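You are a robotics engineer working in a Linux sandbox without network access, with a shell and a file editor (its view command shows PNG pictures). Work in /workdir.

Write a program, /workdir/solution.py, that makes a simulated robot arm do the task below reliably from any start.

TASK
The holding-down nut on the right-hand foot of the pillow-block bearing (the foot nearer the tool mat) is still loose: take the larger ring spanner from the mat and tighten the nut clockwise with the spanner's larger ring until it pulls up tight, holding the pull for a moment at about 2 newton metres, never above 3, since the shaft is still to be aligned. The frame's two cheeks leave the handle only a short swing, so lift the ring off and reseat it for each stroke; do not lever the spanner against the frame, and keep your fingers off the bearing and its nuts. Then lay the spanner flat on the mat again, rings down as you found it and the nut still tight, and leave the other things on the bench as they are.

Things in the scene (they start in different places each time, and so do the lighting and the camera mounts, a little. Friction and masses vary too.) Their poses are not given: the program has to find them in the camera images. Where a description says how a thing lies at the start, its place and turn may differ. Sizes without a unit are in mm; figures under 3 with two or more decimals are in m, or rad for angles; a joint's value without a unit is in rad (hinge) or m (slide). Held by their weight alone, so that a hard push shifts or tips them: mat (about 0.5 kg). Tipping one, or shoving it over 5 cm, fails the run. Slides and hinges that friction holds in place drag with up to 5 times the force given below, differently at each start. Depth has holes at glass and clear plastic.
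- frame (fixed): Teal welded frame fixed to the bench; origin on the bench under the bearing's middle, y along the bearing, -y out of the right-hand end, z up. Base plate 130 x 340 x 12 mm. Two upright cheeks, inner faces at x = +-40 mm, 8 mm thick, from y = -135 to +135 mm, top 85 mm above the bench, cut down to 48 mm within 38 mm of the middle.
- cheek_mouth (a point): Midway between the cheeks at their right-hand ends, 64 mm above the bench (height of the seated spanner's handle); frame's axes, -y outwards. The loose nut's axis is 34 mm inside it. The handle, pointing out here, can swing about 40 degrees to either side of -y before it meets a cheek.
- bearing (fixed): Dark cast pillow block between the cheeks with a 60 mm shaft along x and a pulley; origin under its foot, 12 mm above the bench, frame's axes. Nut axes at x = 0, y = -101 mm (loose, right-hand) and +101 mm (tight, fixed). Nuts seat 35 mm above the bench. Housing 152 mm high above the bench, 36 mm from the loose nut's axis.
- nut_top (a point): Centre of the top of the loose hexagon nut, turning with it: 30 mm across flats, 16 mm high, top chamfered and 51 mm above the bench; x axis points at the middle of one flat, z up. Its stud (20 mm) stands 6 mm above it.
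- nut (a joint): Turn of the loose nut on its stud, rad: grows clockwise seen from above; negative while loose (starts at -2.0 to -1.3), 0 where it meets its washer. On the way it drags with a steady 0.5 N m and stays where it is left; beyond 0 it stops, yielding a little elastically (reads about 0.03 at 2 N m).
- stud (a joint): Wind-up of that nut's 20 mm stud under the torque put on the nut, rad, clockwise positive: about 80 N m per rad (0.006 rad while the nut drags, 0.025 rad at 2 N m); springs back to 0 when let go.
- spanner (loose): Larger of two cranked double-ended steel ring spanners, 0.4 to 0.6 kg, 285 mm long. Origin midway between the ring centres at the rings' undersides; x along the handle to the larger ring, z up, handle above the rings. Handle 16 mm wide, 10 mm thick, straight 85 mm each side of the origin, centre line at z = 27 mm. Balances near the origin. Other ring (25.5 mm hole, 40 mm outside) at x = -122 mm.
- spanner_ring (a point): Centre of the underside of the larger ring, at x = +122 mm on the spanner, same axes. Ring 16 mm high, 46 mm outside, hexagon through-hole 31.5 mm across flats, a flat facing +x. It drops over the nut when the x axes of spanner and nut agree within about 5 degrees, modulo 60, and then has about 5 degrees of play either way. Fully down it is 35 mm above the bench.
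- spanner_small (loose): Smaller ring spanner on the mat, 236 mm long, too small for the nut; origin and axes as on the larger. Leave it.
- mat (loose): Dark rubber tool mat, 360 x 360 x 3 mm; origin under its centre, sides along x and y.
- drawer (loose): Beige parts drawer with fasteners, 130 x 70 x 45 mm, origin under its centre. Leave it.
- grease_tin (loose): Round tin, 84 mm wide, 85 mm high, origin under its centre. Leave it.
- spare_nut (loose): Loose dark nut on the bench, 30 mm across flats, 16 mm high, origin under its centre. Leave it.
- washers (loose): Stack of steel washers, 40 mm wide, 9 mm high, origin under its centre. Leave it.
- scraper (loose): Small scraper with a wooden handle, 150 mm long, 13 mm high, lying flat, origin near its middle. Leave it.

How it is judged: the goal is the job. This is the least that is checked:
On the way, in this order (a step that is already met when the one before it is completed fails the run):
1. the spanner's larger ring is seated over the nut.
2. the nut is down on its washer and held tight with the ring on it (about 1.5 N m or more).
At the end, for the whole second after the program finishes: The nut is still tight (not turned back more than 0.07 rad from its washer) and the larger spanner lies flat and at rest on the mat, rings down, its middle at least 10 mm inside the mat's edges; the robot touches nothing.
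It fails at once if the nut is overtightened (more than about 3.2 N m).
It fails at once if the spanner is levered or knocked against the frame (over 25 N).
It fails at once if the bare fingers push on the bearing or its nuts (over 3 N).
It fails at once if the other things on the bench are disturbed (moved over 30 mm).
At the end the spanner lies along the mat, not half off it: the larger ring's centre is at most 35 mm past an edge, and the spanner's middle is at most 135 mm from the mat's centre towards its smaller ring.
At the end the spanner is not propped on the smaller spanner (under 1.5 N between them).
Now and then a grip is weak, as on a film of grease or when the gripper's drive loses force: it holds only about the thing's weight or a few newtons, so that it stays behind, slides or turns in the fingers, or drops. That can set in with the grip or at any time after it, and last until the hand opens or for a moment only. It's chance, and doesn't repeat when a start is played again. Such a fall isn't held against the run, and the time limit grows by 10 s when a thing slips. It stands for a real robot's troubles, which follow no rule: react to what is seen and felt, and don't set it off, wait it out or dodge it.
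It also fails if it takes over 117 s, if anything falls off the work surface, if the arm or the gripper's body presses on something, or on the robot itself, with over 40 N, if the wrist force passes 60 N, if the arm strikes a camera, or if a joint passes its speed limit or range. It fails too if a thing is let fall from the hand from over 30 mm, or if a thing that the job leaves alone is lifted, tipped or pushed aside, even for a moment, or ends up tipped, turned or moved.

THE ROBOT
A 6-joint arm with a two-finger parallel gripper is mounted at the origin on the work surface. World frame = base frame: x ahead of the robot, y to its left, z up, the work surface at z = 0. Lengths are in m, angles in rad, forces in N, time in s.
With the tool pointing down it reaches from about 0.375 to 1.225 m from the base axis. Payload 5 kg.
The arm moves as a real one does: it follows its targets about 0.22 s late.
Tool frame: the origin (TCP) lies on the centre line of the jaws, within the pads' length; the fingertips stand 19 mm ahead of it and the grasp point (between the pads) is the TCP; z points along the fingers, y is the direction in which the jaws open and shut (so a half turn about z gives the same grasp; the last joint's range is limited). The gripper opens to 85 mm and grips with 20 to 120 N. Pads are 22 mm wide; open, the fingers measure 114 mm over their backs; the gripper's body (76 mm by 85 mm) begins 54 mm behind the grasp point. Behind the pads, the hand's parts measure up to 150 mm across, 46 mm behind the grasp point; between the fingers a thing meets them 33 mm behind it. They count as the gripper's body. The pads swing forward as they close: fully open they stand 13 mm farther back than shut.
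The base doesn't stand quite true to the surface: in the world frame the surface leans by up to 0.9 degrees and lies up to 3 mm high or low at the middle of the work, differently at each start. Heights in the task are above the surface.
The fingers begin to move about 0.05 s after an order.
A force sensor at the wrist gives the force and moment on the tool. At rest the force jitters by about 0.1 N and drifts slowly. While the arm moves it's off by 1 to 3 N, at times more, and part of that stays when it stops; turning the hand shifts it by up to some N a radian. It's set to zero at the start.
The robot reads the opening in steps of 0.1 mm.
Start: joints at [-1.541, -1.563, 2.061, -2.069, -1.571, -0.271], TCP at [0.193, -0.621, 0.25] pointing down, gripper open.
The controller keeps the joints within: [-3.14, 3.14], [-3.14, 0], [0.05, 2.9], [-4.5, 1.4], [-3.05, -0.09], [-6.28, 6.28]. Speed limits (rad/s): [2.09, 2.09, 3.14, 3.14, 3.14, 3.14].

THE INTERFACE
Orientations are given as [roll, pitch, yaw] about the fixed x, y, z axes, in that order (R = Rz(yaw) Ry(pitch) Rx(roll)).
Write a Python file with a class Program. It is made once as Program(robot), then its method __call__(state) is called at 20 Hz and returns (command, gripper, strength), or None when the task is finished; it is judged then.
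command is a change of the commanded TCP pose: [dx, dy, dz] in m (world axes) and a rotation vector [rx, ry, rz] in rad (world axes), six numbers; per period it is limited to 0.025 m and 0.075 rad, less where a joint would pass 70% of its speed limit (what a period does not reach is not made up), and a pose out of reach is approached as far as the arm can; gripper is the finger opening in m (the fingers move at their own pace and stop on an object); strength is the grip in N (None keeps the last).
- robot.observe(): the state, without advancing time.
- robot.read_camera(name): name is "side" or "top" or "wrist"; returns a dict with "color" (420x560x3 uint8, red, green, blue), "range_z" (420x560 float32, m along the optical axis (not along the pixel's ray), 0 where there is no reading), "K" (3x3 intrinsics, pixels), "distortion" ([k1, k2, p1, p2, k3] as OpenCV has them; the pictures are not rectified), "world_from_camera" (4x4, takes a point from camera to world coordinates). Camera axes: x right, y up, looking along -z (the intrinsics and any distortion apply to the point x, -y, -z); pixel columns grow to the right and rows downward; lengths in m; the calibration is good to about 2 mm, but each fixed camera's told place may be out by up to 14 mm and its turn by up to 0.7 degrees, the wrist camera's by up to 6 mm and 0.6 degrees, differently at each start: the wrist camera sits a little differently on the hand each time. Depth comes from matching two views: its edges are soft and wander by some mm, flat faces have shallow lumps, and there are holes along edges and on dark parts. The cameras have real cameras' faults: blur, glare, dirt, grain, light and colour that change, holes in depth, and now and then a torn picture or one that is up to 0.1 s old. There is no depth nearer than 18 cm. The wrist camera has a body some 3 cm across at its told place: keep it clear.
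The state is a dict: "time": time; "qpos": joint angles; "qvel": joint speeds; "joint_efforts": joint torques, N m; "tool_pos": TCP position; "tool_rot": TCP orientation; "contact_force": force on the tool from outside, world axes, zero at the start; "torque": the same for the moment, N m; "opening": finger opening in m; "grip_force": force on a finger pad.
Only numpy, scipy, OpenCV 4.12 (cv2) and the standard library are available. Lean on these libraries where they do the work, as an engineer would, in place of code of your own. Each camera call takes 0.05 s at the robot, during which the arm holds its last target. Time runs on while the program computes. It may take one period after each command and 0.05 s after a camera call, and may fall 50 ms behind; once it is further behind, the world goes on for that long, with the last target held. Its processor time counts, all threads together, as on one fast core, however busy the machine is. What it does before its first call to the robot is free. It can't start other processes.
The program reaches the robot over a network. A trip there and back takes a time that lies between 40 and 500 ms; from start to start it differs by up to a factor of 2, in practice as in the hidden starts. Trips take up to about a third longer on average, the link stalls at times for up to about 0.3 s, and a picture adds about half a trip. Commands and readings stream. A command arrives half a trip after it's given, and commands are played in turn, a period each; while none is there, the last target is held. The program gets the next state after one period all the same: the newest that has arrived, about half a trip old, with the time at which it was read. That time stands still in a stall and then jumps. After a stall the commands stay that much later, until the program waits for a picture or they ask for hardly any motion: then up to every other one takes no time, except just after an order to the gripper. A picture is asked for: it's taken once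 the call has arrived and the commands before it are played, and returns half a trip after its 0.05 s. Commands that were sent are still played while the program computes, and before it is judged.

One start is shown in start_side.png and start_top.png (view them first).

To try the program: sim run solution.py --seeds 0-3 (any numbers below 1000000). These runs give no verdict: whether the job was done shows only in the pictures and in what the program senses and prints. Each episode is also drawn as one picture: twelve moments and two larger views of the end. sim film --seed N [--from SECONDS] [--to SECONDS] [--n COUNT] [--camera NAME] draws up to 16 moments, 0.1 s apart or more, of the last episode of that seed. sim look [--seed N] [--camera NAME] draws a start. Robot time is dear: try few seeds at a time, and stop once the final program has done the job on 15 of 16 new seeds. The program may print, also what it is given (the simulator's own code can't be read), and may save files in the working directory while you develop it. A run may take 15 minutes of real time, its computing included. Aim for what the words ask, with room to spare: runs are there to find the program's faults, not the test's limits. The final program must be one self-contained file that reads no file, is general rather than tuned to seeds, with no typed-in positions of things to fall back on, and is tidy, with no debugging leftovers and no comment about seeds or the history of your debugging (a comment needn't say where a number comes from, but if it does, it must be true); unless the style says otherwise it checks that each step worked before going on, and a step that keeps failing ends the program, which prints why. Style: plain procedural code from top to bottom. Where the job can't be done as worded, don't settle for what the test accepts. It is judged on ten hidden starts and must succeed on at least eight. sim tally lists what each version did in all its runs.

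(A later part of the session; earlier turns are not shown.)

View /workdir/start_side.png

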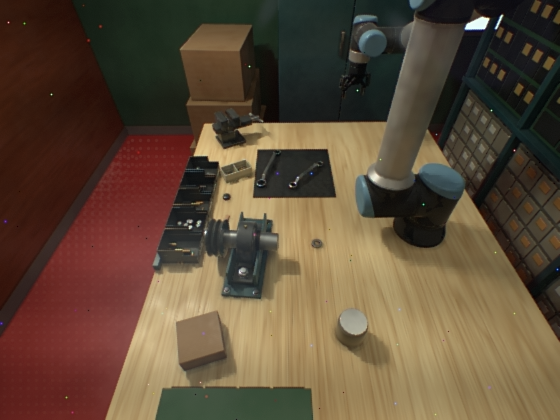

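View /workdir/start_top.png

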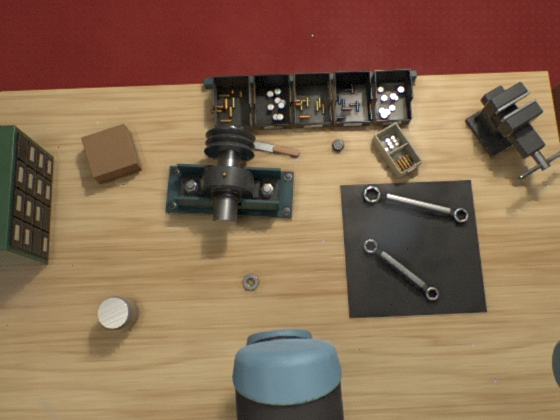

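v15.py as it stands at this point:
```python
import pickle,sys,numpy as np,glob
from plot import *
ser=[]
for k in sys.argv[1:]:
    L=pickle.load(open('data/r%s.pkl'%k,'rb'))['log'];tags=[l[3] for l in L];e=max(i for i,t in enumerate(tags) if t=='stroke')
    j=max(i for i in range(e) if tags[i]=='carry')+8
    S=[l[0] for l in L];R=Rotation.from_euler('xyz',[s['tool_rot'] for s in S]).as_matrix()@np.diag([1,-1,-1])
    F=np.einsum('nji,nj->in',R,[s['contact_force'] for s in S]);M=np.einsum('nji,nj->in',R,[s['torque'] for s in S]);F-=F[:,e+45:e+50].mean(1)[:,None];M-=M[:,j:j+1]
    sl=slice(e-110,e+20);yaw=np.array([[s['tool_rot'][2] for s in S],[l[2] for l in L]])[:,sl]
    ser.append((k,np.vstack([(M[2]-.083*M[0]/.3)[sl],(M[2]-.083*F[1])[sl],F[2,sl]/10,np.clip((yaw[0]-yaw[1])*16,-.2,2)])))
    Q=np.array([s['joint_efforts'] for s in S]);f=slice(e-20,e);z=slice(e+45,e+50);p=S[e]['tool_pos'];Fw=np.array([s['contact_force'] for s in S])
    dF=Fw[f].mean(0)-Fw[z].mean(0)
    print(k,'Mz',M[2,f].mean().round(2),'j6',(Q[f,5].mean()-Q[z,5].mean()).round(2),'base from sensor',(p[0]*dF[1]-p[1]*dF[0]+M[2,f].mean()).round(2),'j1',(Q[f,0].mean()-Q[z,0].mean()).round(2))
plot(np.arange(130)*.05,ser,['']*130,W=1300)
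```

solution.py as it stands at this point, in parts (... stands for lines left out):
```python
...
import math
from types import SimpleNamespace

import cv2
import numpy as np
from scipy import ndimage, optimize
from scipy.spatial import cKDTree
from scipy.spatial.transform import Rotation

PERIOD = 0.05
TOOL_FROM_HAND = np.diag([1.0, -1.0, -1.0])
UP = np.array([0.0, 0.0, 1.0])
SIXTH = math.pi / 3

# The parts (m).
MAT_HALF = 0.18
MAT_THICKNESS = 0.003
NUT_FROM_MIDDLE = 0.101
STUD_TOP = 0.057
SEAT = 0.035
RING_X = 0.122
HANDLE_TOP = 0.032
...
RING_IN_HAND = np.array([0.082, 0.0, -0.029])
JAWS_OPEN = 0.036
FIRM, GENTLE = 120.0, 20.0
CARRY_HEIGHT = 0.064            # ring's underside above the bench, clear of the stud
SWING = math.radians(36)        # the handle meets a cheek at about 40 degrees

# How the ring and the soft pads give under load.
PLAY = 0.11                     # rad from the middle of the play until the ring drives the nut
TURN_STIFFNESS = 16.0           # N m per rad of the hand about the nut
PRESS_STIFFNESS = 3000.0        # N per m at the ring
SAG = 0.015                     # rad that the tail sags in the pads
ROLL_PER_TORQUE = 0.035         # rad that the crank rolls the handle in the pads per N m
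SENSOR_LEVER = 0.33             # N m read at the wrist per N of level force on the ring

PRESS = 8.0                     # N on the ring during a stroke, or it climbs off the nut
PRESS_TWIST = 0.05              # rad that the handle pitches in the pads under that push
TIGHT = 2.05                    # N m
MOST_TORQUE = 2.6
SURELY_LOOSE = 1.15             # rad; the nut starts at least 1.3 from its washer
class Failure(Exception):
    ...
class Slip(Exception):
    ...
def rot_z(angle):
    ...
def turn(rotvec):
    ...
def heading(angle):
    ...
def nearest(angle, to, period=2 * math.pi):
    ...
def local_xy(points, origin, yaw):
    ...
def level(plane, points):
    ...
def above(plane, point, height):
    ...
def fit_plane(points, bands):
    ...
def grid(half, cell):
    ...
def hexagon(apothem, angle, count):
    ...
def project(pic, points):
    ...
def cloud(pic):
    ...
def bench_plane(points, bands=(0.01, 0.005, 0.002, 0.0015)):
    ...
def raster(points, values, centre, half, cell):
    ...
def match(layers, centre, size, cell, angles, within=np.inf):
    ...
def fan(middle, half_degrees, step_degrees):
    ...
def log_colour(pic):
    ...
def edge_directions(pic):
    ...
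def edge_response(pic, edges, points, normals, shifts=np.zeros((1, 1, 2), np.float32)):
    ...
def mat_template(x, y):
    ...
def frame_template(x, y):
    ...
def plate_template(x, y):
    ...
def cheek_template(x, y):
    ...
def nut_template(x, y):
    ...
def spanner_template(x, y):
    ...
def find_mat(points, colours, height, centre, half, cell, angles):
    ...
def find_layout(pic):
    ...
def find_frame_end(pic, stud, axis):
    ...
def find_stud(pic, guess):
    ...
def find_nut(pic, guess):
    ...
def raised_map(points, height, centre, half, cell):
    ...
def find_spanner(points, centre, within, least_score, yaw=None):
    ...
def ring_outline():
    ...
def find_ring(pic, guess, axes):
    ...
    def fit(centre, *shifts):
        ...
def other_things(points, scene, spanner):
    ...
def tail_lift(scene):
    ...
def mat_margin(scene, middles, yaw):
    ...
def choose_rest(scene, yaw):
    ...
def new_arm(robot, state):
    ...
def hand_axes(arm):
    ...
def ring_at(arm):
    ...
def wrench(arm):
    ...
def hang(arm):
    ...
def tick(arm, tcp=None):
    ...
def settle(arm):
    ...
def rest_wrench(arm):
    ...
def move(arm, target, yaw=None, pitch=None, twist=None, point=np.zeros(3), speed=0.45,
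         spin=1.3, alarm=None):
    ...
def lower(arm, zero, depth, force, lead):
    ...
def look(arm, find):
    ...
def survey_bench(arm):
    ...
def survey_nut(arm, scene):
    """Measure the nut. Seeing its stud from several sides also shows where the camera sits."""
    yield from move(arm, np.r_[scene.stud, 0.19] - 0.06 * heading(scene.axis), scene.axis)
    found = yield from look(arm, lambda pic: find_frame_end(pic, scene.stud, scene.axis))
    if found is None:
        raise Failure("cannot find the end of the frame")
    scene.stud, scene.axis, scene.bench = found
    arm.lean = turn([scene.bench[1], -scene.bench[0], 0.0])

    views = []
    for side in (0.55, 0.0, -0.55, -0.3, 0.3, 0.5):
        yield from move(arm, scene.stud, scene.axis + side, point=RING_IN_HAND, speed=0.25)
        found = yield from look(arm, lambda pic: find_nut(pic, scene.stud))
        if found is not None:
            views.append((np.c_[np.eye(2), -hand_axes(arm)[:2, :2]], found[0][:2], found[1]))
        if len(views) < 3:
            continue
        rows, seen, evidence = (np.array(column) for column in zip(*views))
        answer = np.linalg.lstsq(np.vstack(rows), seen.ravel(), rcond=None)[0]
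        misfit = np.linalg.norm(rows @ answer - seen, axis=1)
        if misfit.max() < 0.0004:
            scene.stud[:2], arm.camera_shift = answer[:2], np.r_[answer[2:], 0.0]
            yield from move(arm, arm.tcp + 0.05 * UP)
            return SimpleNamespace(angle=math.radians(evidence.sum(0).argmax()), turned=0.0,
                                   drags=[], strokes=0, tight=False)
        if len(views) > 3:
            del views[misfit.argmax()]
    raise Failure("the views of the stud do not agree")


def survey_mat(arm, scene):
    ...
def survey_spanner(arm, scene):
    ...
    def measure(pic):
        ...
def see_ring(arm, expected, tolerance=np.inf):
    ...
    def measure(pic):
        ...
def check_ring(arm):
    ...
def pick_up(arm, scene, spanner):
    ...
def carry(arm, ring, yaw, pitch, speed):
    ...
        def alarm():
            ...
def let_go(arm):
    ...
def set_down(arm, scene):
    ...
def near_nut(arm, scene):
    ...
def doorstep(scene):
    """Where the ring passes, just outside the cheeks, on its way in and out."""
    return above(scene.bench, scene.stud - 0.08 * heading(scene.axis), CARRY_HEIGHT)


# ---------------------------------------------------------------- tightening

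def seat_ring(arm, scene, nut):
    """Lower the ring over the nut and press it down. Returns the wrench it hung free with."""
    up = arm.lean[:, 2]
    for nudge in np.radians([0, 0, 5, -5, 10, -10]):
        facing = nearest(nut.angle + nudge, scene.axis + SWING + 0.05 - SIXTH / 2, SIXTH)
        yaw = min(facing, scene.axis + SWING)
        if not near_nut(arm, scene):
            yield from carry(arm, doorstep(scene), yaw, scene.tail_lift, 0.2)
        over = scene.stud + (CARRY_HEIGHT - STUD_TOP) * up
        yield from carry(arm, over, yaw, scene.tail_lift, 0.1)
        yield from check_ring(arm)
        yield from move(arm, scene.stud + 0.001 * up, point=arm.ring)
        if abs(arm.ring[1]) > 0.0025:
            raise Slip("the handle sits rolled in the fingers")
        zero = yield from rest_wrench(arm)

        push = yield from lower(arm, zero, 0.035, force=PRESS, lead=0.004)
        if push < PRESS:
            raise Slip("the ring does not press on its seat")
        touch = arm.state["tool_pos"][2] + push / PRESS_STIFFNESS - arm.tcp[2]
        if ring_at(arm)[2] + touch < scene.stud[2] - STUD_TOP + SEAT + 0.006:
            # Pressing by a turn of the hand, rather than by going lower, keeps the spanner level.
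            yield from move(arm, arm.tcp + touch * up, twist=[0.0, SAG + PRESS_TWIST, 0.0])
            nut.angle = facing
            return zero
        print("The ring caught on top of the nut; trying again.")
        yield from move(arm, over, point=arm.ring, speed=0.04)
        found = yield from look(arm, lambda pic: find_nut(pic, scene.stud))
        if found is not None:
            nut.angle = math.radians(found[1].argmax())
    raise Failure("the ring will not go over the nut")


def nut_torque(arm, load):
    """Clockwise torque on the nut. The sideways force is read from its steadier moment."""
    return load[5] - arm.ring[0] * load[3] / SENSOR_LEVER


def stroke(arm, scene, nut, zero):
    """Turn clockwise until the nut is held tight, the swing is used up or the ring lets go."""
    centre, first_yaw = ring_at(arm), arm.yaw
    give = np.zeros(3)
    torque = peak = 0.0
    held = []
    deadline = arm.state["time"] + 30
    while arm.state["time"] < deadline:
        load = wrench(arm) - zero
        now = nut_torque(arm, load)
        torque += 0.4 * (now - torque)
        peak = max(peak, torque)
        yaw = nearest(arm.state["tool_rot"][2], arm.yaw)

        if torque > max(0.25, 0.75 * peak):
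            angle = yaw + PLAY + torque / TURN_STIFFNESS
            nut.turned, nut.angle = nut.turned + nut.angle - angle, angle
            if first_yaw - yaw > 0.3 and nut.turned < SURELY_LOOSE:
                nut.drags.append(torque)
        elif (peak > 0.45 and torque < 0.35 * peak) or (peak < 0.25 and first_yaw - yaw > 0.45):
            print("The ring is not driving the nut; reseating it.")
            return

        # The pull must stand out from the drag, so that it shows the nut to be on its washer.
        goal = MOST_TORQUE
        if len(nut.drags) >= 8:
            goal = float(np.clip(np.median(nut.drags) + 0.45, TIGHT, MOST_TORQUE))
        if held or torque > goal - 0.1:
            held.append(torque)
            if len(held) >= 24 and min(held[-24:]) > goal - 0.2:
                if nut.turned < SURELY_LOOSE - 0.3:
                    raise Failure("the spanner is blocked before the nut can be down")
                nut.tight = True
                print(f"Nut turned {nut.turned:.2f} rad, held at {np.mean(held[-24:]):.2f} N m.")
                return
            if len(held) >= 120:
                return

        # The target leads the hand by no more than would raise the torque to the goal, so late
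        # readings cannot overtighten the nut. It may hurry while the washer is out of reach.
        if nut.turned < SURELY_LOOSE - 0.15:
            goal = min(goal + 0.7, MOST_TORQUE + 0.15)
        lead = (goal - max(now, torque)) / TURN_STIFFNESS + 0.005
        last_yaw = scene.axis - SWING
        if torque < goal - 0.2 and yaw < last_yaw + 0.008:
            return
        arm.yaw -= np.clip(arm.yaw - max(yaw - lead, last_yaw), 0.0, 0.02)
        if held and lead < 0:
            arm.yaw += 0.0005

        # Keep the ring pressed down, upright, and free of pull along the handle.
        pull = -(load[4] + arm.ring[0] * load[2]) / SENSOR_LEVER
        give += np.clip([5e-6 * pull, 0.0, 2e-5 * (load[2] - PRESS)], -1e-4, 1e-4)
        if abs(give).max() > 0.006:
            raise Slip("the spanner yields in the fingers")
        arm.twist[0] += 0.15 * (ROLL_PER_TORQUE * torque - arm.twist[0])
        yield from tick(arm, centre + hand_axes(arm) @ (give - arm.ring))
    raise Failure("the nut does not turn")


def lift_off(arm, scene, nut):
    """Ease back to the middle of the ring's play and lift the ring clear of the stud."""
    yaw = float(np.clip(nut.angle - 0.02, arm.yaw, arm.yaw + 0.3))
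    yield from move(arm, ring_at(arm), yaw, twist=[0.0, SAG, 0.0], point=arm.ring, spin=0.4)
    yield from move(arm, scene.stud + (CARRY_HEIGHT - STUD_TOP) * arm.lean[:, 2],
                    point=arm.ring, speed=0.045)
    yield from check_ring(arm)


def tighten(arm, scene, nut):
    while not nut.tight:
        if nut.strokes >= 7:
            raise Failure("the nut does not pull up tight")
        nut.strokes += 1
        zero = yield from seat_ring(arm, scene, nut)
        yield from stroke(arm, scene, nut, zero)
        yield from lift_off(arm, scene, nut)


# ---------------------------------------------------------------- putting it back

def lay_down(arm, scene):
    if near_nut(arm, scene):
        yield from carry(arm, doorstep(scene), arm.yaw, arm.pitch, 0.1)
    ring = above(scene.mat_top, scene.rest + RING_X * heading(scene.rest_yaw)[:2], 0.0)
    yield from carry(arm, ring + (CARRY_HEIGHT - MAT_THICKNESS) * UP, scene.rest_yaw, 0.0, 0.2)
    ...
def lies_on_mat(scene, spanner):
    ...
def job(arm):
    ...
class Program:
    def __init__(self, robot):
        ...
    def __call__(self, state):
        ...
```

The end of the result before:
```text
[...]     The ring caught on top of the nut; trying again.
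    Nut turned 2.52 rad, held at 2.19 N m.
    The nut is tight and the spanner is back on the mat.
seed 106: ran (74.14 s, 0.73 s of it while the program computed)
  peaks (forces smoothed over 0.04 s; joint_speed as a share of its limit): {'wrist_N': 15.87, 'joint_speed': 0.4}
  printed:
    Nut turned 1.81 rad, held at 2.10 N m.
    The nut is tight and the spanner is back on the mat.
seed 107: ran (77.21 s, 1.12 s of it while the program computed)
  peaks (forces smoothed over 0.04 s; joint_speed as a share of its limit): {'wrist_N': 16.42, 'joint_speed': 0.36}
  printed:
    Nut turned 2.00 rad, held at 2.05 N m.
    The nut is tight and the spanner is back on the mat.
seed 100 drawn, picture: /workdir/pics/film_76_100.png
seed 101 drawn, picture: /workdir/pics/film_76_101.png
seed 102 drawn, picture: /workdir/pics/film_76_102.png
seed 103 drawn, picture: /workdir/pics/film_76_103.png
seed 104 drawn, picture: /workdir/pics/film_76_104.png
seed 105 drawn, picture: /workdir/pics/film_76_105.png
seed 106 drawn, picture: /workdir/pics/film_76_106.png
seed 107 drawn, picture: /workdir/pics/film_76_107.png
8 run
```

```bash
cd /workdir; cat solution.py dbg_tail.py > dbg.py; sim run dbg.py --seeds 105 | tee o.txt; k=$(grep -o 'id [0-9]*' o.txt | cut -d' ' -f2); python3 plot.py data/r$k.pkl 26 80; grep "ring 0" data/r$k.txt
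```

View /workdir/m.png

```text
seed 105: ran (64.58 s, 0.99 s of it while the program computed)
  peaks (forces smoothed over 0.04 s; joint_speed as a share of its limit): {'wrist_N': 17.74, 'joint_speed': 0.43}
  printed:
    Nut turned 1.70 rad, held at 2.22 N m.
    The nut is tight and the spanner is back on the mat.
    id 259250 lift 0.0 shift [-0.0009  0.0044  0.    ]
    28.1 seat z -20.4 yaw 32.0
    32.8 nut -26.2 turned 1.02 drag 0.93 z -21.2 peak 0.97
    41.4 seat z -20.4 yaw 33.8
    49.0 nut -5.2 turned 1.70 drag 0.93 z -22.0 peak 2.29
seed 105 drawn, picture: /workdir/pics/film_77_105.png
1 run
15.9 ring 0.73 [ 82.3  -1.2 -71.4]
18.1 ring 0.71 [ 81.8  -1.2 -31.2]
20.4 ring 0.70 [ 82.1  -0.1 -31.9]
24.1 ring 0.74 [ 81.6   0.2 -31. ]
34.7 ring 0.76 [ 81.6  -0.1 -31.9]
37.4 ring 0.73 [ 81.9   0.1 -31.1]
51.3 ring 0.77 [ 81.7   0.1 -31.4]
56.5 ring 0.78 [ 82.2  -0.1 -31.5]
```

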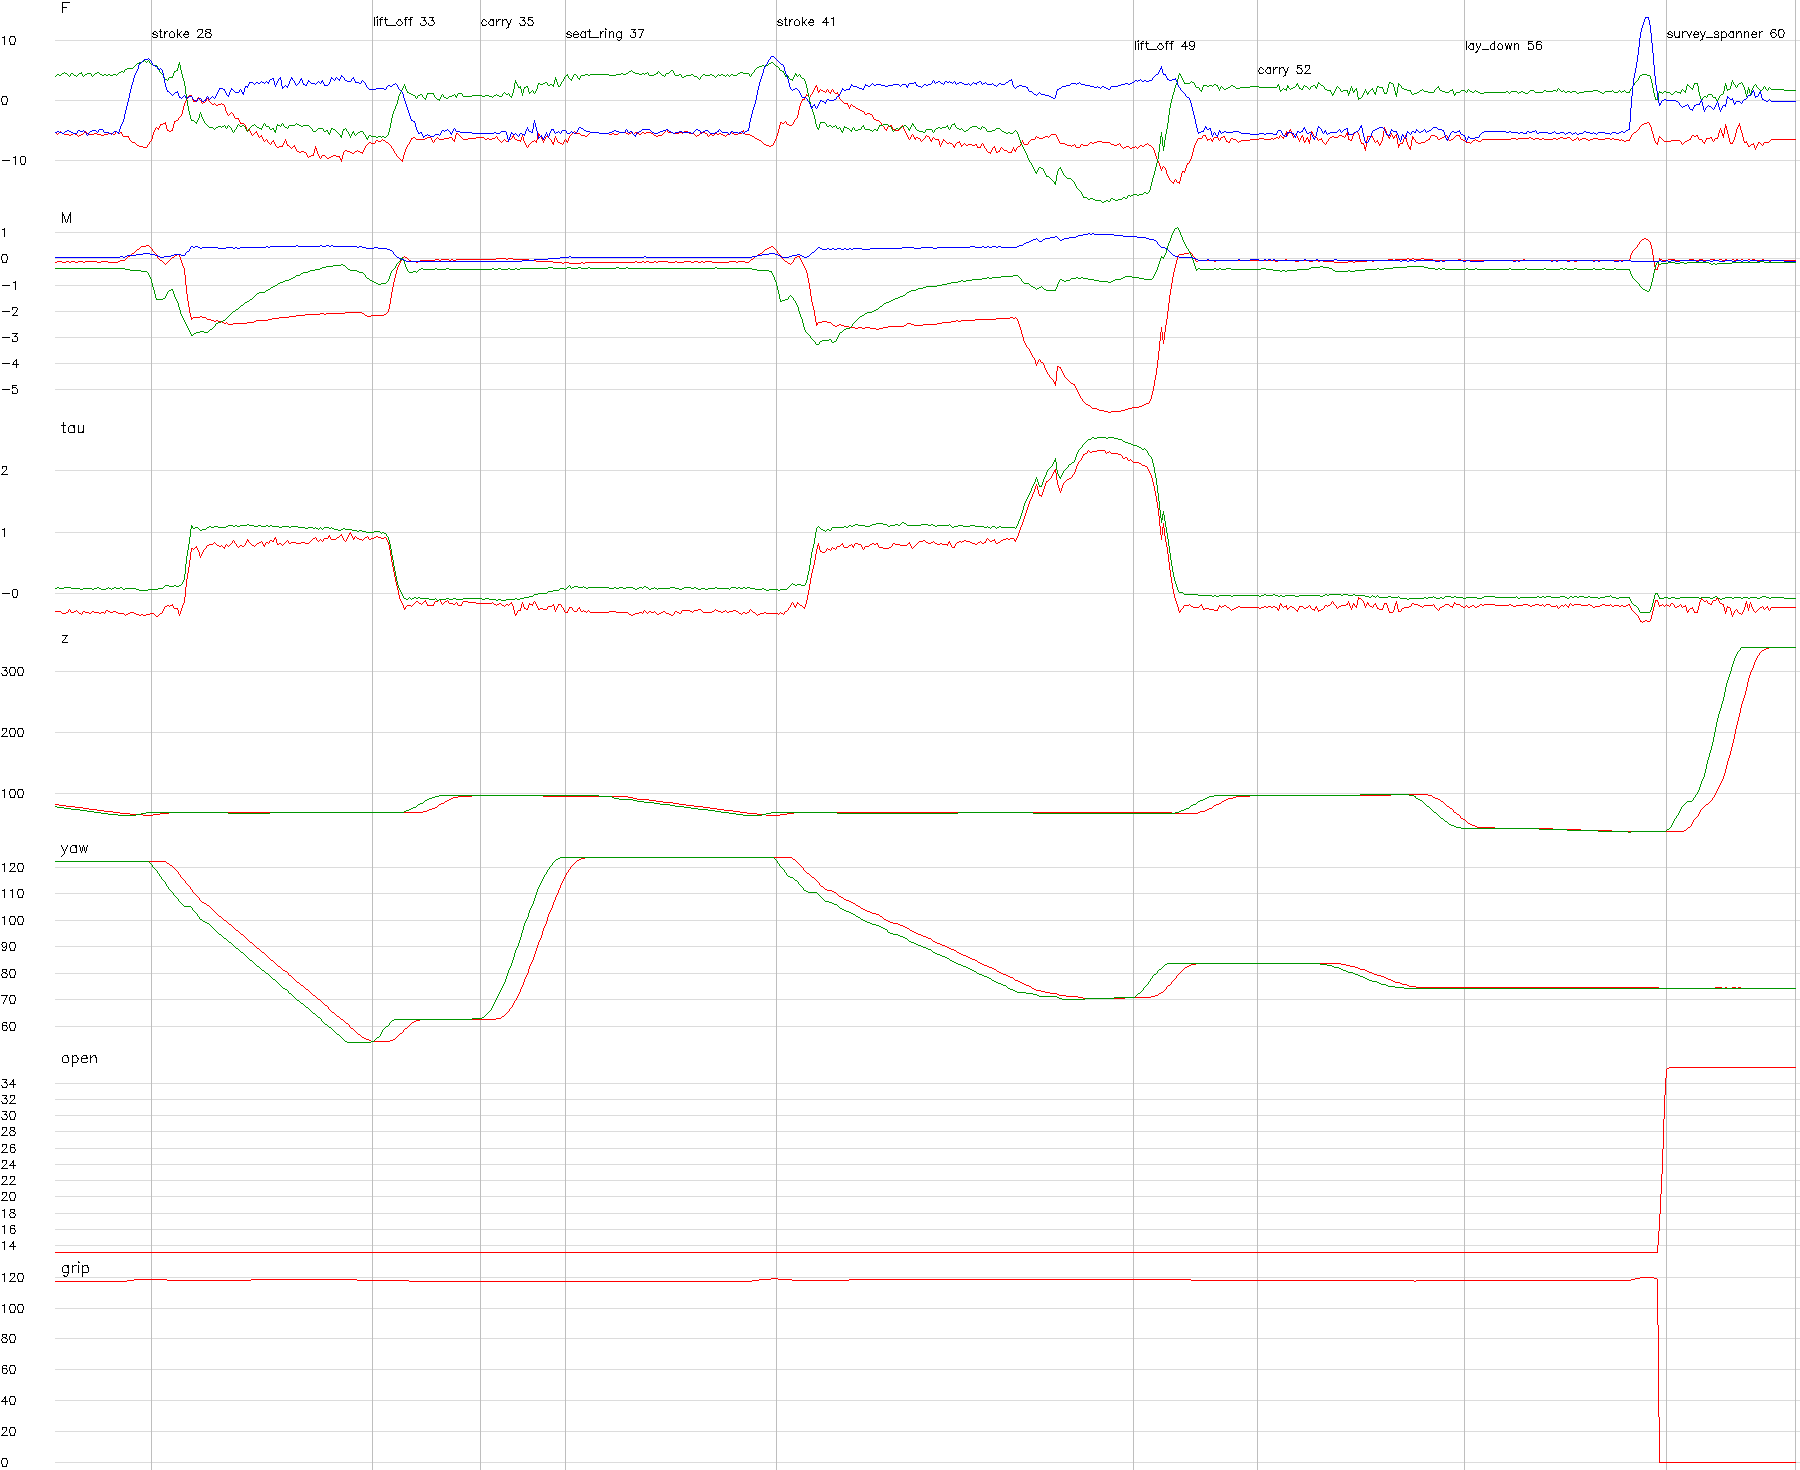

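View /workdir/pics/film_76_105.png

```bash
cd /workdir; cat > v26.py <<'E'
import pickle,glob,numpy as np
from scipy.spatial.transform import Rotation
for f in sorted(glob.glob('data/r*.pkl')):
    L=pickle.load(open(f,'rb'))['log'];tags=[l[3] for l in L]
    if 'stroke' not in tags:continue
    e=max(i for i,t in enumerate(tags) if t=='stroke');S=[l[0] for l in L];R=Rotation.from_euler('xyz',[s['tool_rot'] for s in S]).as_matrix()@np.diag([1,-1,-1])
    M=np.einsum('nji,nj->in',R,[s['torque'] for s in S]);F=np.einsum('nji,nj->in',R,[s['contact_force'] for s in S])
    z=max(i for i,t in enumerate(tags) if t=='lift_off');j=max(i for i in range(e) if tags[i]=='carry')+16
    h=slice(e-22,e);dF=F[:,h].mean(1)-F[:,z-2:z+1].mean(1);dM=M[:,h].mean(1)-M[:,z-2:z+1].mean(1);M0=M[:,h].mean(1)-M[:,j-2:j+1].mean(1)
    print(f[5:12],'force-based %.2f reported %.2f  Fy %.1f Mz %.2f L %.3f Fz %.1f'%(dM[2]-.082*dF[1],M0[2]-.082*M0[0]/.33,dF[1],dM[2],dM[0]/dF[1],dF[2]))
E
python3 v26.py
```

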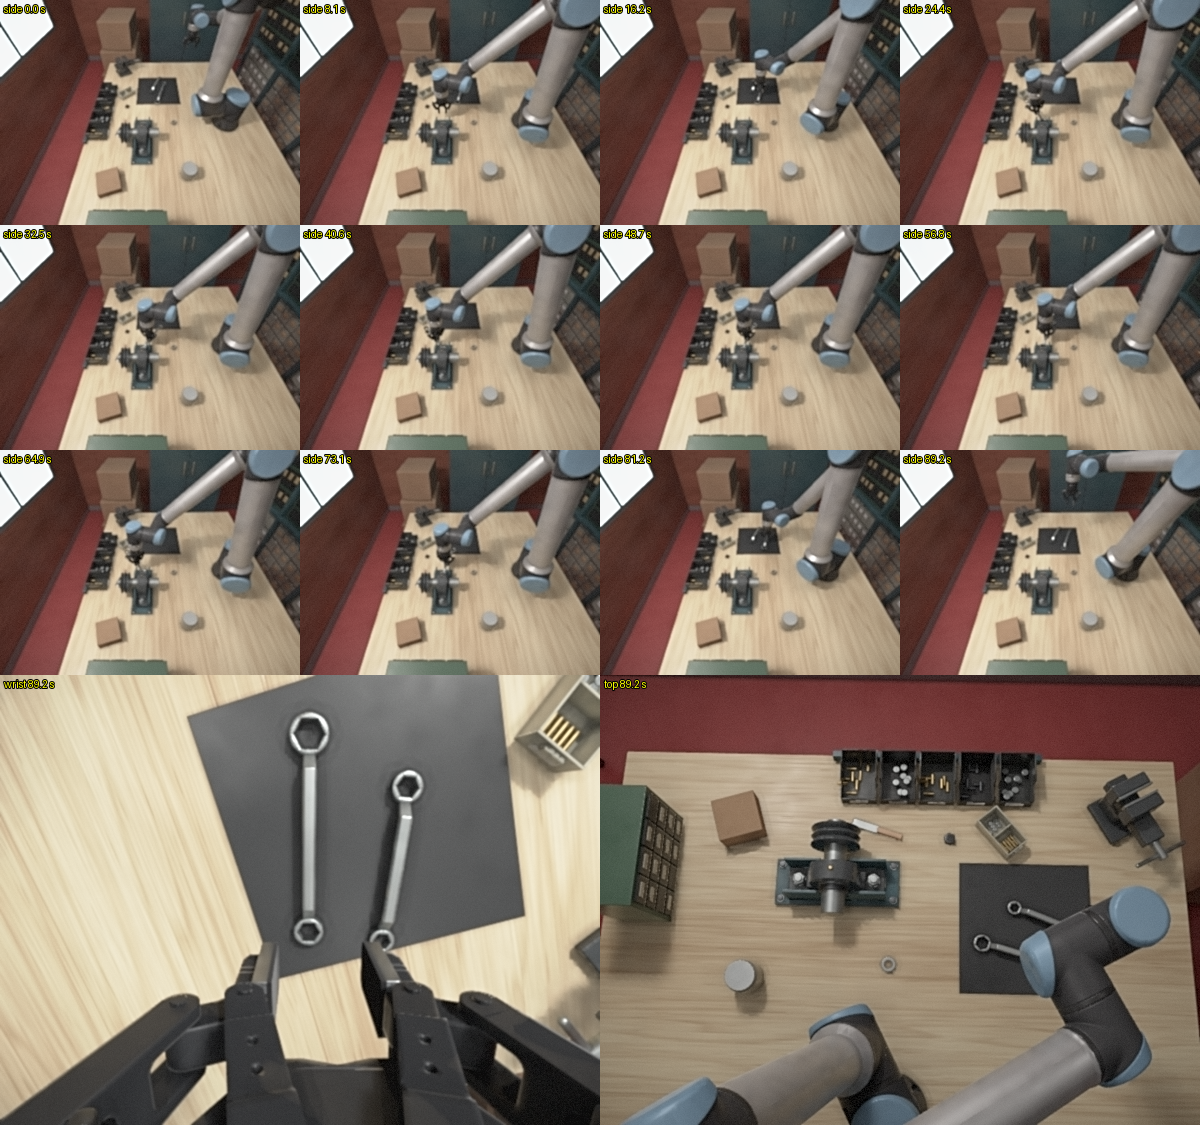

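```text
r209165 force-based 1.77 reported 1.75  Fy -12.8 Mz 0.72 L 0.318 Fz 8.4
r224264 force-based 2.23 reported 2.23  Fy -15.5 Mz 0.96 L 0.345 Fz 7.7
r228961 force-based 2.08 reported 2.10  Fy -13.3 Mz 0.99 L 0.341 Fz 7.9
r230724 force-based 2.00 reported 2.00  Fy -14.4 Mz 0.81 L 0.336 Fz 7.7
r235147 force-based 1.98 reported 1.94  Fy -13.9 Mz 0.84 L 0.320 Fz 7.8
r237163 force-based 2.34 reported 2.32  Fy -16.3 Mz 1.01 L 0.325 Fz 7.5
r238955 force-based 1.98 reported 2.00  Fy -12.5 Mz 0.96 L 0.329 Fz 7.6
r244340 force-based 2.22 reported 2.14  Fy -14.6 Mz 1.02 L 0.310 Fz 7.0
r246841 force-based 1.98 reported 1.98  Fy -13.8 Mz 0.85 L 0.322 Fz 7.8
r246858 force-based 2.30 reported 2.27  Fy -16.7 Mz 0.93 L 0.310 Fz 7.5
r247241 force-based 1.73 reported 1.74  Fy -11.4 Mz 0.80 L 0.354 Fz 7.9
r247916 force-based 2.13 reported 2.12  Fy -15.7 Mz 0.85 L 0.331 Fz 7.6
r251206 force-based 2.13 reported 2.19  Fy -13.2 Mz 1.04 L 0.337 Fz 7.6
r258638 force-based 2.04 reported 2.03  Fy -14.8 Mz 0.83 L 0.328 Fz 2.4
r259250 force-based 2.47 reported 2.25  Fy -18.3 Mz 0.97 L 0.308 Fz 7.7
r260945 force-based 2.04 reported 2.01  Fy -14.3 Mz 0.87 L 0.331 Fz 7.7
r266497 force-based 2.09 reported 2.14  Fy -13.0 Mz 1.03 L 0.345 Fz 7.2
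r270448 force-based 2.03 reported 1.93  Fy -15.1 Mz 0.78 L 0.315 Fz 8.1
r273871 force-based 1.87 reported 1.91  Fy -13.0 Mz 0.81 L 0.338 Fz 8.3
r276274 force-based 2.00 reported 1.99  Fy -15.2 Mz 0.75 L 0.317 Fz 8.5
```

```bash
cd /workdir; python3 - <<'E'
s=open('solution.py').read()
s=s.replace("(give - arm.ring))","(give - arm.ring + [0,KY*arm.twist[0]/ROLL_PER_TORQUE,0]))").replace("PERIOD = 0.05","PERIOD = 0.05\nKY=0")
s=s.replace('''        yield from stroke(arm, scene, nut, zero)
''','''        yield from stroke(arm, scene, nut, zero)
        if nut.tight:
            global KY,PRESS,ROLL_PER_TORQUE,TIGHT
            TIGHT=2.45;a0=nut.angle;c=ring_at(arm)
            for KY,PRESS,ROLL_PER_TORQUE in ((-.001,12,.035),(-.001,8,.035),(0,12,.035),(0,8,.07),(-.001,12,.06),(-.002,12,.035),(0,8,.035)):
                yield from move(arm,c,a0-.03,twist=[0,SAG+PRESS_TWIST*PRESS/8,0],point=arm.ring,spin=.4)
                yield from settle(arm);nut.turned=1.6
                yield from stroke(arm, scene, nut, zero)
                print(KY,PRESS,ROLL_PER_TORQUE,'lag %.1f'%math.degrees(a0-arm.yaw),wrench(arm)-zero)
            raise Failure('done')
''')
open('ex4.py','w').write(s+open('dbg_tail.py').read())
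E
sim run ex4.py --seeds 105 | grep -v "seat z"; python3 plot.py data/r259250.pkl 44 120
```

View /workdir/m.png

```text
seed 105: ran (78.33 s, 0.93 s of it while the program computed)
  peaks (forces smoothed over 0.04 s; joint_speed as a share of its limit): {'wrist_N': 18.87, 'joint_speed': 0.43}
  printed:
    Nut turned 1.82 rad, held at 1.95 N m.
    The ring is not driving the nut; reseating it.
    -0.001 12 0.035 lag 23.9 [-2.2173  1.2371 14.1077  1.3322 -0.787   0.4385]
    -0.001 8 0.035 lag 23.9 [  2.0542 -10.3919   5.2643  -1.5761  -1.5001   0.3386]
    0 12 0.035 lag 23.9 [ 1.1245 -9.1719  8.6773 -1.2415 -1.39    0.4782]
    0 8 0.07 lag 23.9 [ 2.9516 -9.3758  4.7719 -1.2348 -1.5723  0.4301]
    -0.001 12 0.06 lag 23.9 [ 1.0916 -8.9738  8.7025 -1.2312 -1.5363  0.4502]
    -0.002 12 0.035 lag 23.9 [  0.1326 -10.3946   9.3112  -1.5116  -1.1964   0.3823]
    0 8 0.035 lag 23.9 [ 2.9848 -9.9314  3.8751 -1.439  -1.5099  0.3834]
    Stopped: done.
    id 259250 lift 0.0 shift [-0.0009  0.0044  0.    ]
    32.8 nut -26.2 turned 1.02 drag 0.94 z -21.3 peak 0.98
    51.2 nut -12.1 turned 1.82 drag 0.94 z -21.4 peak 2.23
    56.0 nut -16.9 turned 1.68 drag 0.94 z -20.8 peak 2.18
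    59.5 nut -26.8 turned 1.77 drag 0.94 z -20.9 peak 0.73
    63.0 nut -26.7 turned 1.60 drag 0.94 z -21.0 peak 0.80
    66.4 nut -26.8 turned 1.60 drag 0.94 z -20.6 peak 0.77
    69.9 nut -26.7 turned 1.60 drag 0.94 z -20.7 peak 0.76
    73.4 nut -26.8 turned 1.60 drag 0.94 z -21.1 peak 0.75
    76.8 nut -26.7 turned 1.60 drag 0.94 z -20.8 peak 0.77
seed 105 drawn, picture: /workdir/pics/film_78_105.png
1 run
```

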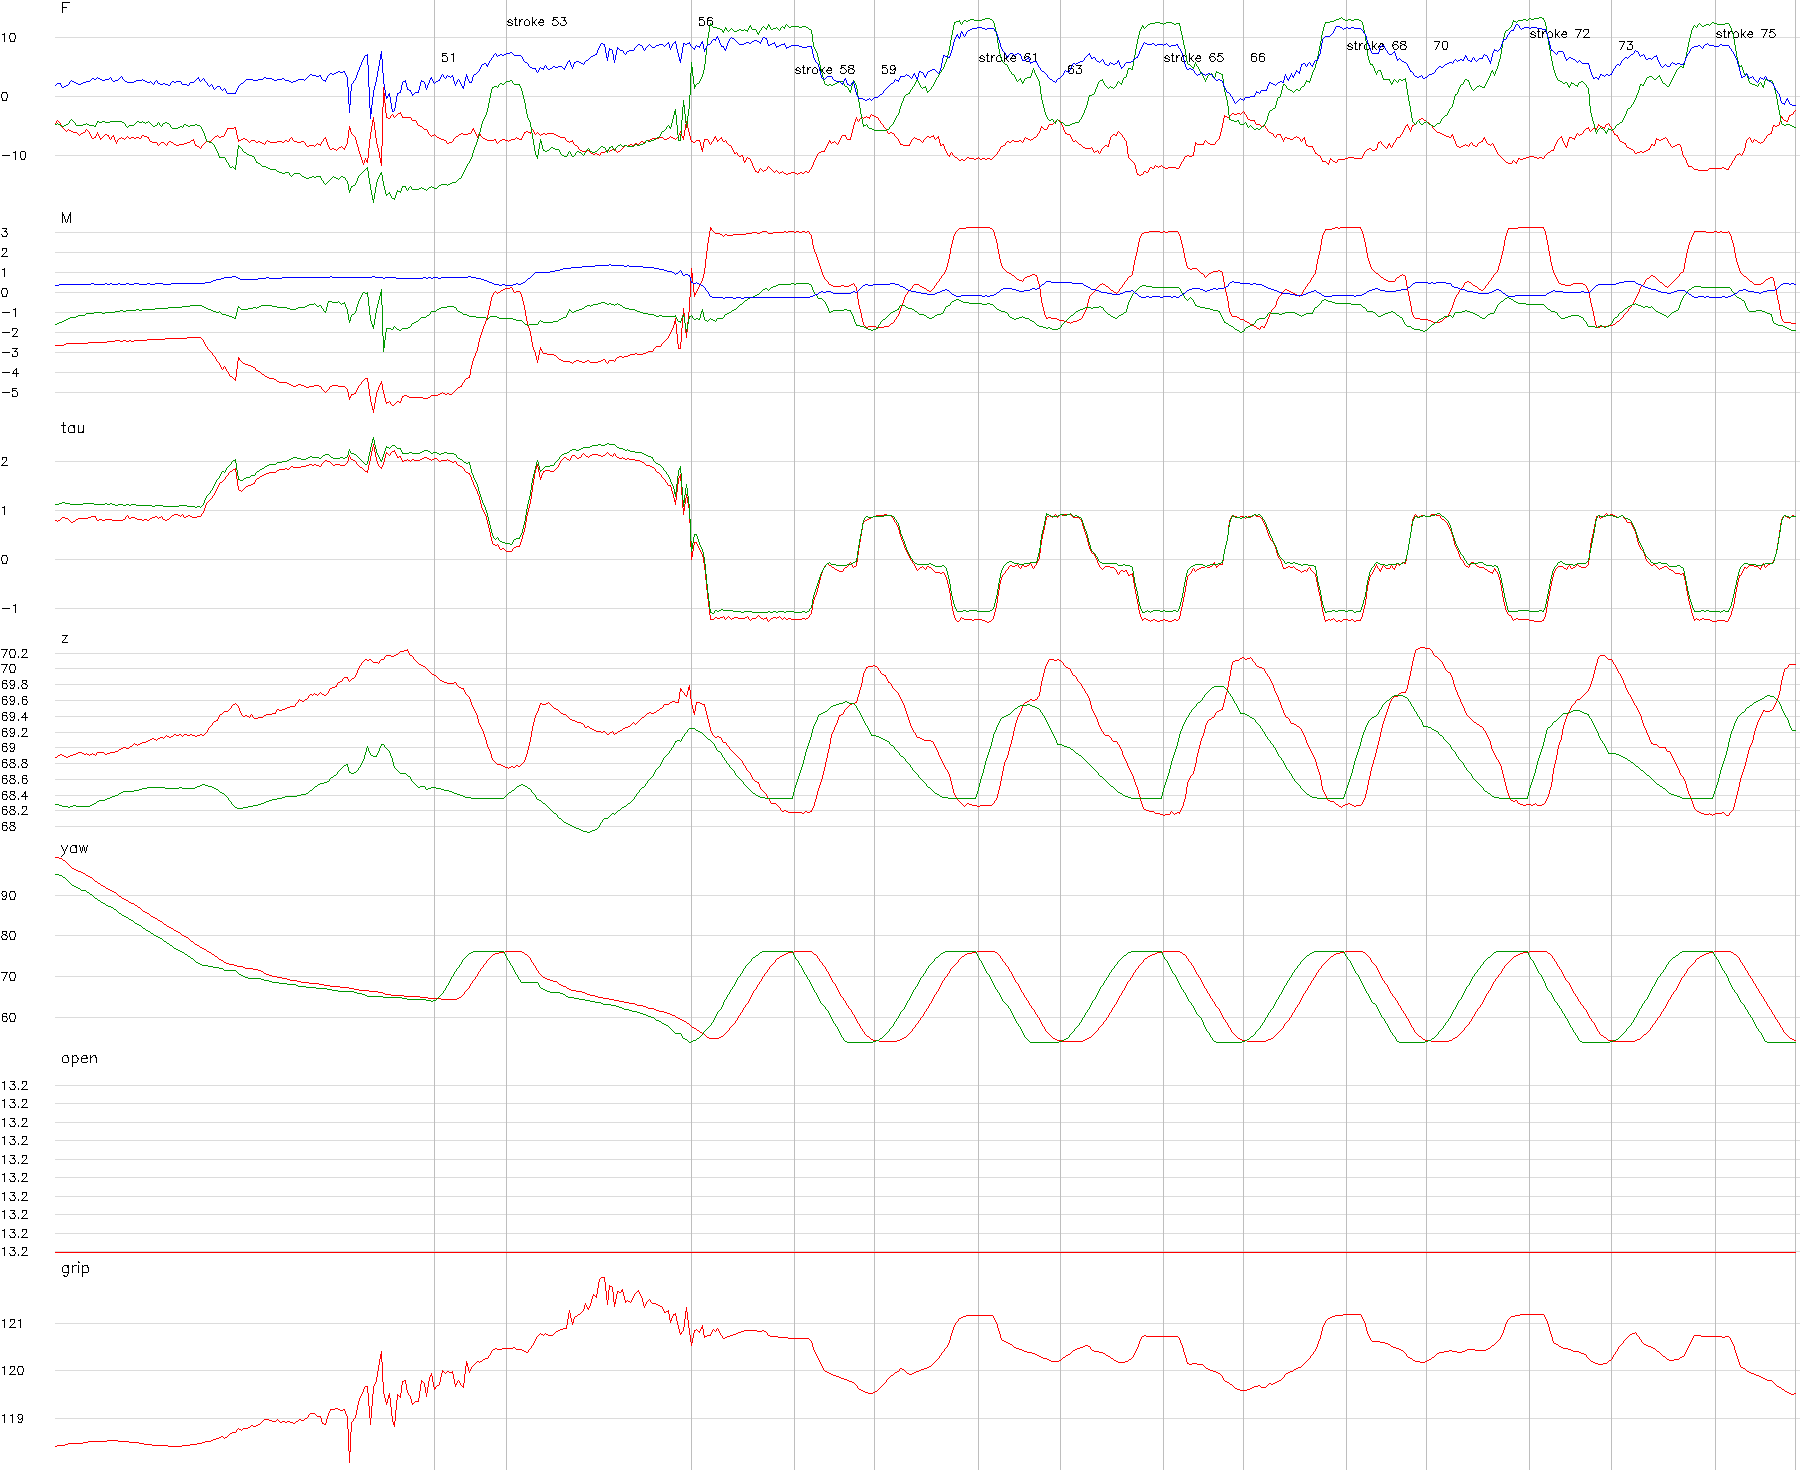

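```bash
cd /workdir; python3 - <<'E'
s=open('solution.py').read()
def rep(a,b):
    global s
    assert s.count(a)==1,a
    s=s.replace(a,b)
i=s.index("def stroke(");j=s.index("def tighten(")
s=s[:i]+'''def stroke(arm, scene, nut, zero):
    """Turn clockwise until the nut is held tight, the swing is used up or the ring lets go."""
    centre, first_yaw = ring_at(arm), arm.yaw
    give = np.zeros(3)
    torque = peak = 0.0
    held = []
    deadline = arm.state["time"] + 30
    while arm.state["time"] < deadline:
        load = wrench(arm) - zero
        now = nut_torque(arm, load)
        torque += 0.4 * (now - torque)
        peak = max(peak, torque)
        yaw = nearest(arm.state["tool_rot"][2], arm.yaw)

        # The nut follows the ring while it drags; a higher torque means that it has stopped.
        drag = np.median(nut.drags) if len(nut.drags) >= 8 else np.inf
        if max(0.25, 0.75 * peak) < torque < drag + 0.25:
            angle = yaw + PLAY + torque / TURN_STIFFNESS
            nut.turned, nut.angle = nut.turned + nut.angle - angle, angle
            if first_yaw - yaw > 0.3 and nut.turned < SURELY_LOOSE:
                nut.drags.append(torque)

        goal = float(np.clip(drag + 0.45, TIGHT, MOST_TORQUE))
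        wound_up = yaw < nut.angle - MOST_WIND_UP + 0.02
        held = held + [torque] if wound_up or torque > goal - (0.2 if held else 0.1) else []
        if len(held) >= 24 and min(held[-24:]) > goal - 0.35:
            if nut.turned < SURELY_LOOSE - 0.3:
                raise Failure("the spanner is blocked before the nut can be down")
            nut.tight = True
            print(f"Nut turned {nut.turned:.2f} rad, held at {np.mean(held[-24:]):.2f} N m.")
            return
        if len(held) >= 50 or (peak > 0.45 and torque < 0.35 * peak):
            print("The ring is not driving the nut; reseating it.")
            return
        if not held and yaw < scene.axis - SWING + 0.008:
            return

        # The target leads the hand by no more than would raise the torque to the goal, so late
        # readings cannot overtighten the nut. It may hurry while the washer is out of reach.
        if nut.turned < SURELY_LOOSE - 0.15:
            goal = min(goal + 0.7, MOST_TORQUE + 0.15)
        lead = (goal - max(now, torque)) / TURN_STIFFNESS + 0.005
        target = max(yaw - lead, scene.axis - SWING, nut.angle - MOST_WIND_UP)
        arm.yaw -= np.clip(arm.yaw - target, 0.0, 0.02)
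        if held and lead < 0:
            arm.yaw += 0.0005

        # Keep the ring pressed down, upright, and free of pull along the handle.
        pull = -(load[4] + arm.ring[0] * load[2]) / SENSOR_LEVER
        give += np.clip([5e-6 * pull, 0.0, 2e-5 * (load[2] - PRESS)], -1e-4, 1e-4)
        if abs(give).max() > 0.006:
            raise Slip("the spanner yields in the fingers")
        arm.twist[0] += 0.15 * (ROLL_PER_TORQUE * torque - arm.twist[0])
        yield from tick(arm, centre + hand_axes(arm) @ (give - arm.ring))
    raise Failure("the nut does not turn")


def lift_off(arm, scene, nut):
    """Ease back into the ring's play, lift it clear of the stud and see how the nut stands."""
    yaw = max(nut.angle - 0.04, arm.yaw)
    yield from move(arm, ring_at(arm), yaw, twist=[0.0, SAG, 0.0], point=arm.ring, spin=0.4)
    yield from move(arm, scene.stud + (CARRY_HEIGHT - STUD_TOP) * arm.lean[:, 2],
                    point=arm.ring, speed=0.045)
    yield from check_ring(arm)
    angle = yield from see_nut(arm, scene, nut)
    if abs(angle - nut.angle) > 0.12:
        print("The nut does not stand where the stroke should have left it.")
        nut.angle, nut.tight = angle, False


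'''+s[j:]
rep('''def seat_ring(arm''','''def see_nut(arm, scene, nut):
    """The nut's angle as seen through the lifted ring; the reckoned one if it shows poorly."""
    found = yield from look(arm, lambda pic: find_nut(pic, scene.stud))
    if found is None or found[1].max() - np.median(found[1]) < 0.12:
        return nut.angle
    return nearest(math.radians(found[1].argmax()), nut.angle, SIXTH)


def seat_ring(arm''')
rep('''        found = yield from look(arm, lambda pic: find_nut(pic, scene.stud))
        if found is not None:
            nut.angle = math.radians(found[1].argmax())
''','''        nut.angle = yield from see_nut(arm, scene, nut)
''')
rep("TURN_STIFFNESS = 16.0 ","MOST_WIND_UP = 0.35             # rad past a stopped nut; much further and the ring skips a corner\nTURN_STIFFNESS = 16.0 ")
open('solution.py','w').write(s)
s=open('dbg_tail.py').read()
s=s.replace("class _R:","""_sn=see_nut
def see_nut(arm,sc,nut):
    a=yield from _sn(arm,sc,nut);_note('seen nut diff %.1f'%math.degrees(a-nut.angle));return a
class _R:""")
open('dbg_tail.py','w').write(s)
E
awk 'length>100{print FILENAME": "FNR}' solution.py; cat solution.py dbg_tail.py > dbg.py; sim run dbg.py --seeds 105; sim run dbg.py --seeds 17;sim run dbg.py --seeds 8; python3 v15.py 259250 235147 247241; python3 v25.py
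```

View /workdir/m.png

```text
seed 105: ran (75.48 s, 1.29 s of it while the program computed)
  peaks (forces smoothed over 0.04 s; joint_speed as a share of its limit): {'wrist_N': 45.54, 'joint_speed': 0.43}
  printed:
    Slip at 18.7 s: the grip gave way.
    Nut turned 1.68 rad, held at 2.03 N m.
    The nut is tight and the spanner is back on the mat.
    id 259250 lift 0.0 shift [-0.0009  0.0044  0.    ]
    37.0 seat z -19.1 yaw 32.0
    41.5 nut -26.3 turned 1.02 drag 0.93 z -21.3 peak 0.97
    44.3 seen nut diff -0.7
    50.9 seat z -19.3 yaw 33.7
    59.4 nut -4.3 turned 1.68 drag 0.93 z -22.2 peak 2.19
    62.8 seen nut diff 0.3
seed 105 drawn, picture: /workdir/pics/film_79_105.png
1 run
seed 17: ran (84.78 s, 1.27 s of it while the program computed)
  peaks (forces smoothed over 0.04 s; joint_speed as a share of its limit): {'wrist_N': 15.67, 'joint_speed': 0.44}
  printed:
    Nut turned 1.85 rad, held at 2.26 N m.
    The nut is tight and the spanner is back on the mat.
    id 235147 lift 0.0 shift [-0.0033 -0.0002  0.    ]
    32.5 seat z -20.7 yaw -17.5
    34.1 nut -27.3 turned 0.17 drag 0.58 z -21.6 peak 0.60
    37.0 seen nut diff 0.8
    44.5 seat z -21.1 yaw 32.7
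    49.6 nut -26.9 turned 1.21 drag 0.63 z -21.5 peak 0.68
    52.6 seen nut diff 0.4
    60.1 seat z -21.0 yaw 33.1
    67.2 nut -3.7 turned 1.85 drag 0.63 z -22.4 peak 2.34
    70.5 seen nut diff 1.2
seed 17 drawn, picture: /workdir/pics/film_80_17.png
1 run
seed 8: ran (80.18 s, 1.12 s of it while the program computed)
  peaks (forces smoothed over 0.04 s; joint_speed as a share of its limit): {'wrist_N': 15.8, 'joint_speed': 0.37}
  printed:
    Nut turned 1.79 rad, held at 1.98 N m.
    The nut is tight and the spanner is back on the mat.
    id 247241 lift 0.0 shift [ 0.0019 -0.0013  0.    ]
    29.9 seat z -19.7 yaw -21.0
    31.1 nut -26.1 turned 0.09 drag 0.00 z -20.3 peak 0.96
    33.6 seen nut diff -0.9
    39.8 seat z -19.7 yaw 33.9
    46.1 nut -25.8 turned 1.13 drag 1.01 z -20.2 peak 1.07
    48.8 seen nut diff -1.2
    55.1 seat z -19.8 yaw 34.2
    63.2 nut -3.7 turned 1.79 drag 1.01 z -20.5 peak 2.08
    66.4 seen nut diff -0.3
seed 8 drawn, picture: /workdir/pics/film_81_8.png
1 run
259250 Mz 0.63 j6 0.77 base from sensor -0.13 j1 0.21
235147 Mz 1.02 j6 0.95 base from sensor -3.56 j1 3.74
247241 Mz 0.82 j6 0.9 base from sensor -3.8 j1 3.13
0.01 0.11 -0.05 -0.09 -0.18 -0.00 -0.05 0.20 -0.32 0.10 -0.01 -0.02 0.01 -0.03 -0.05 -0.04 0.10 0.10 -0.10 0.13
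```

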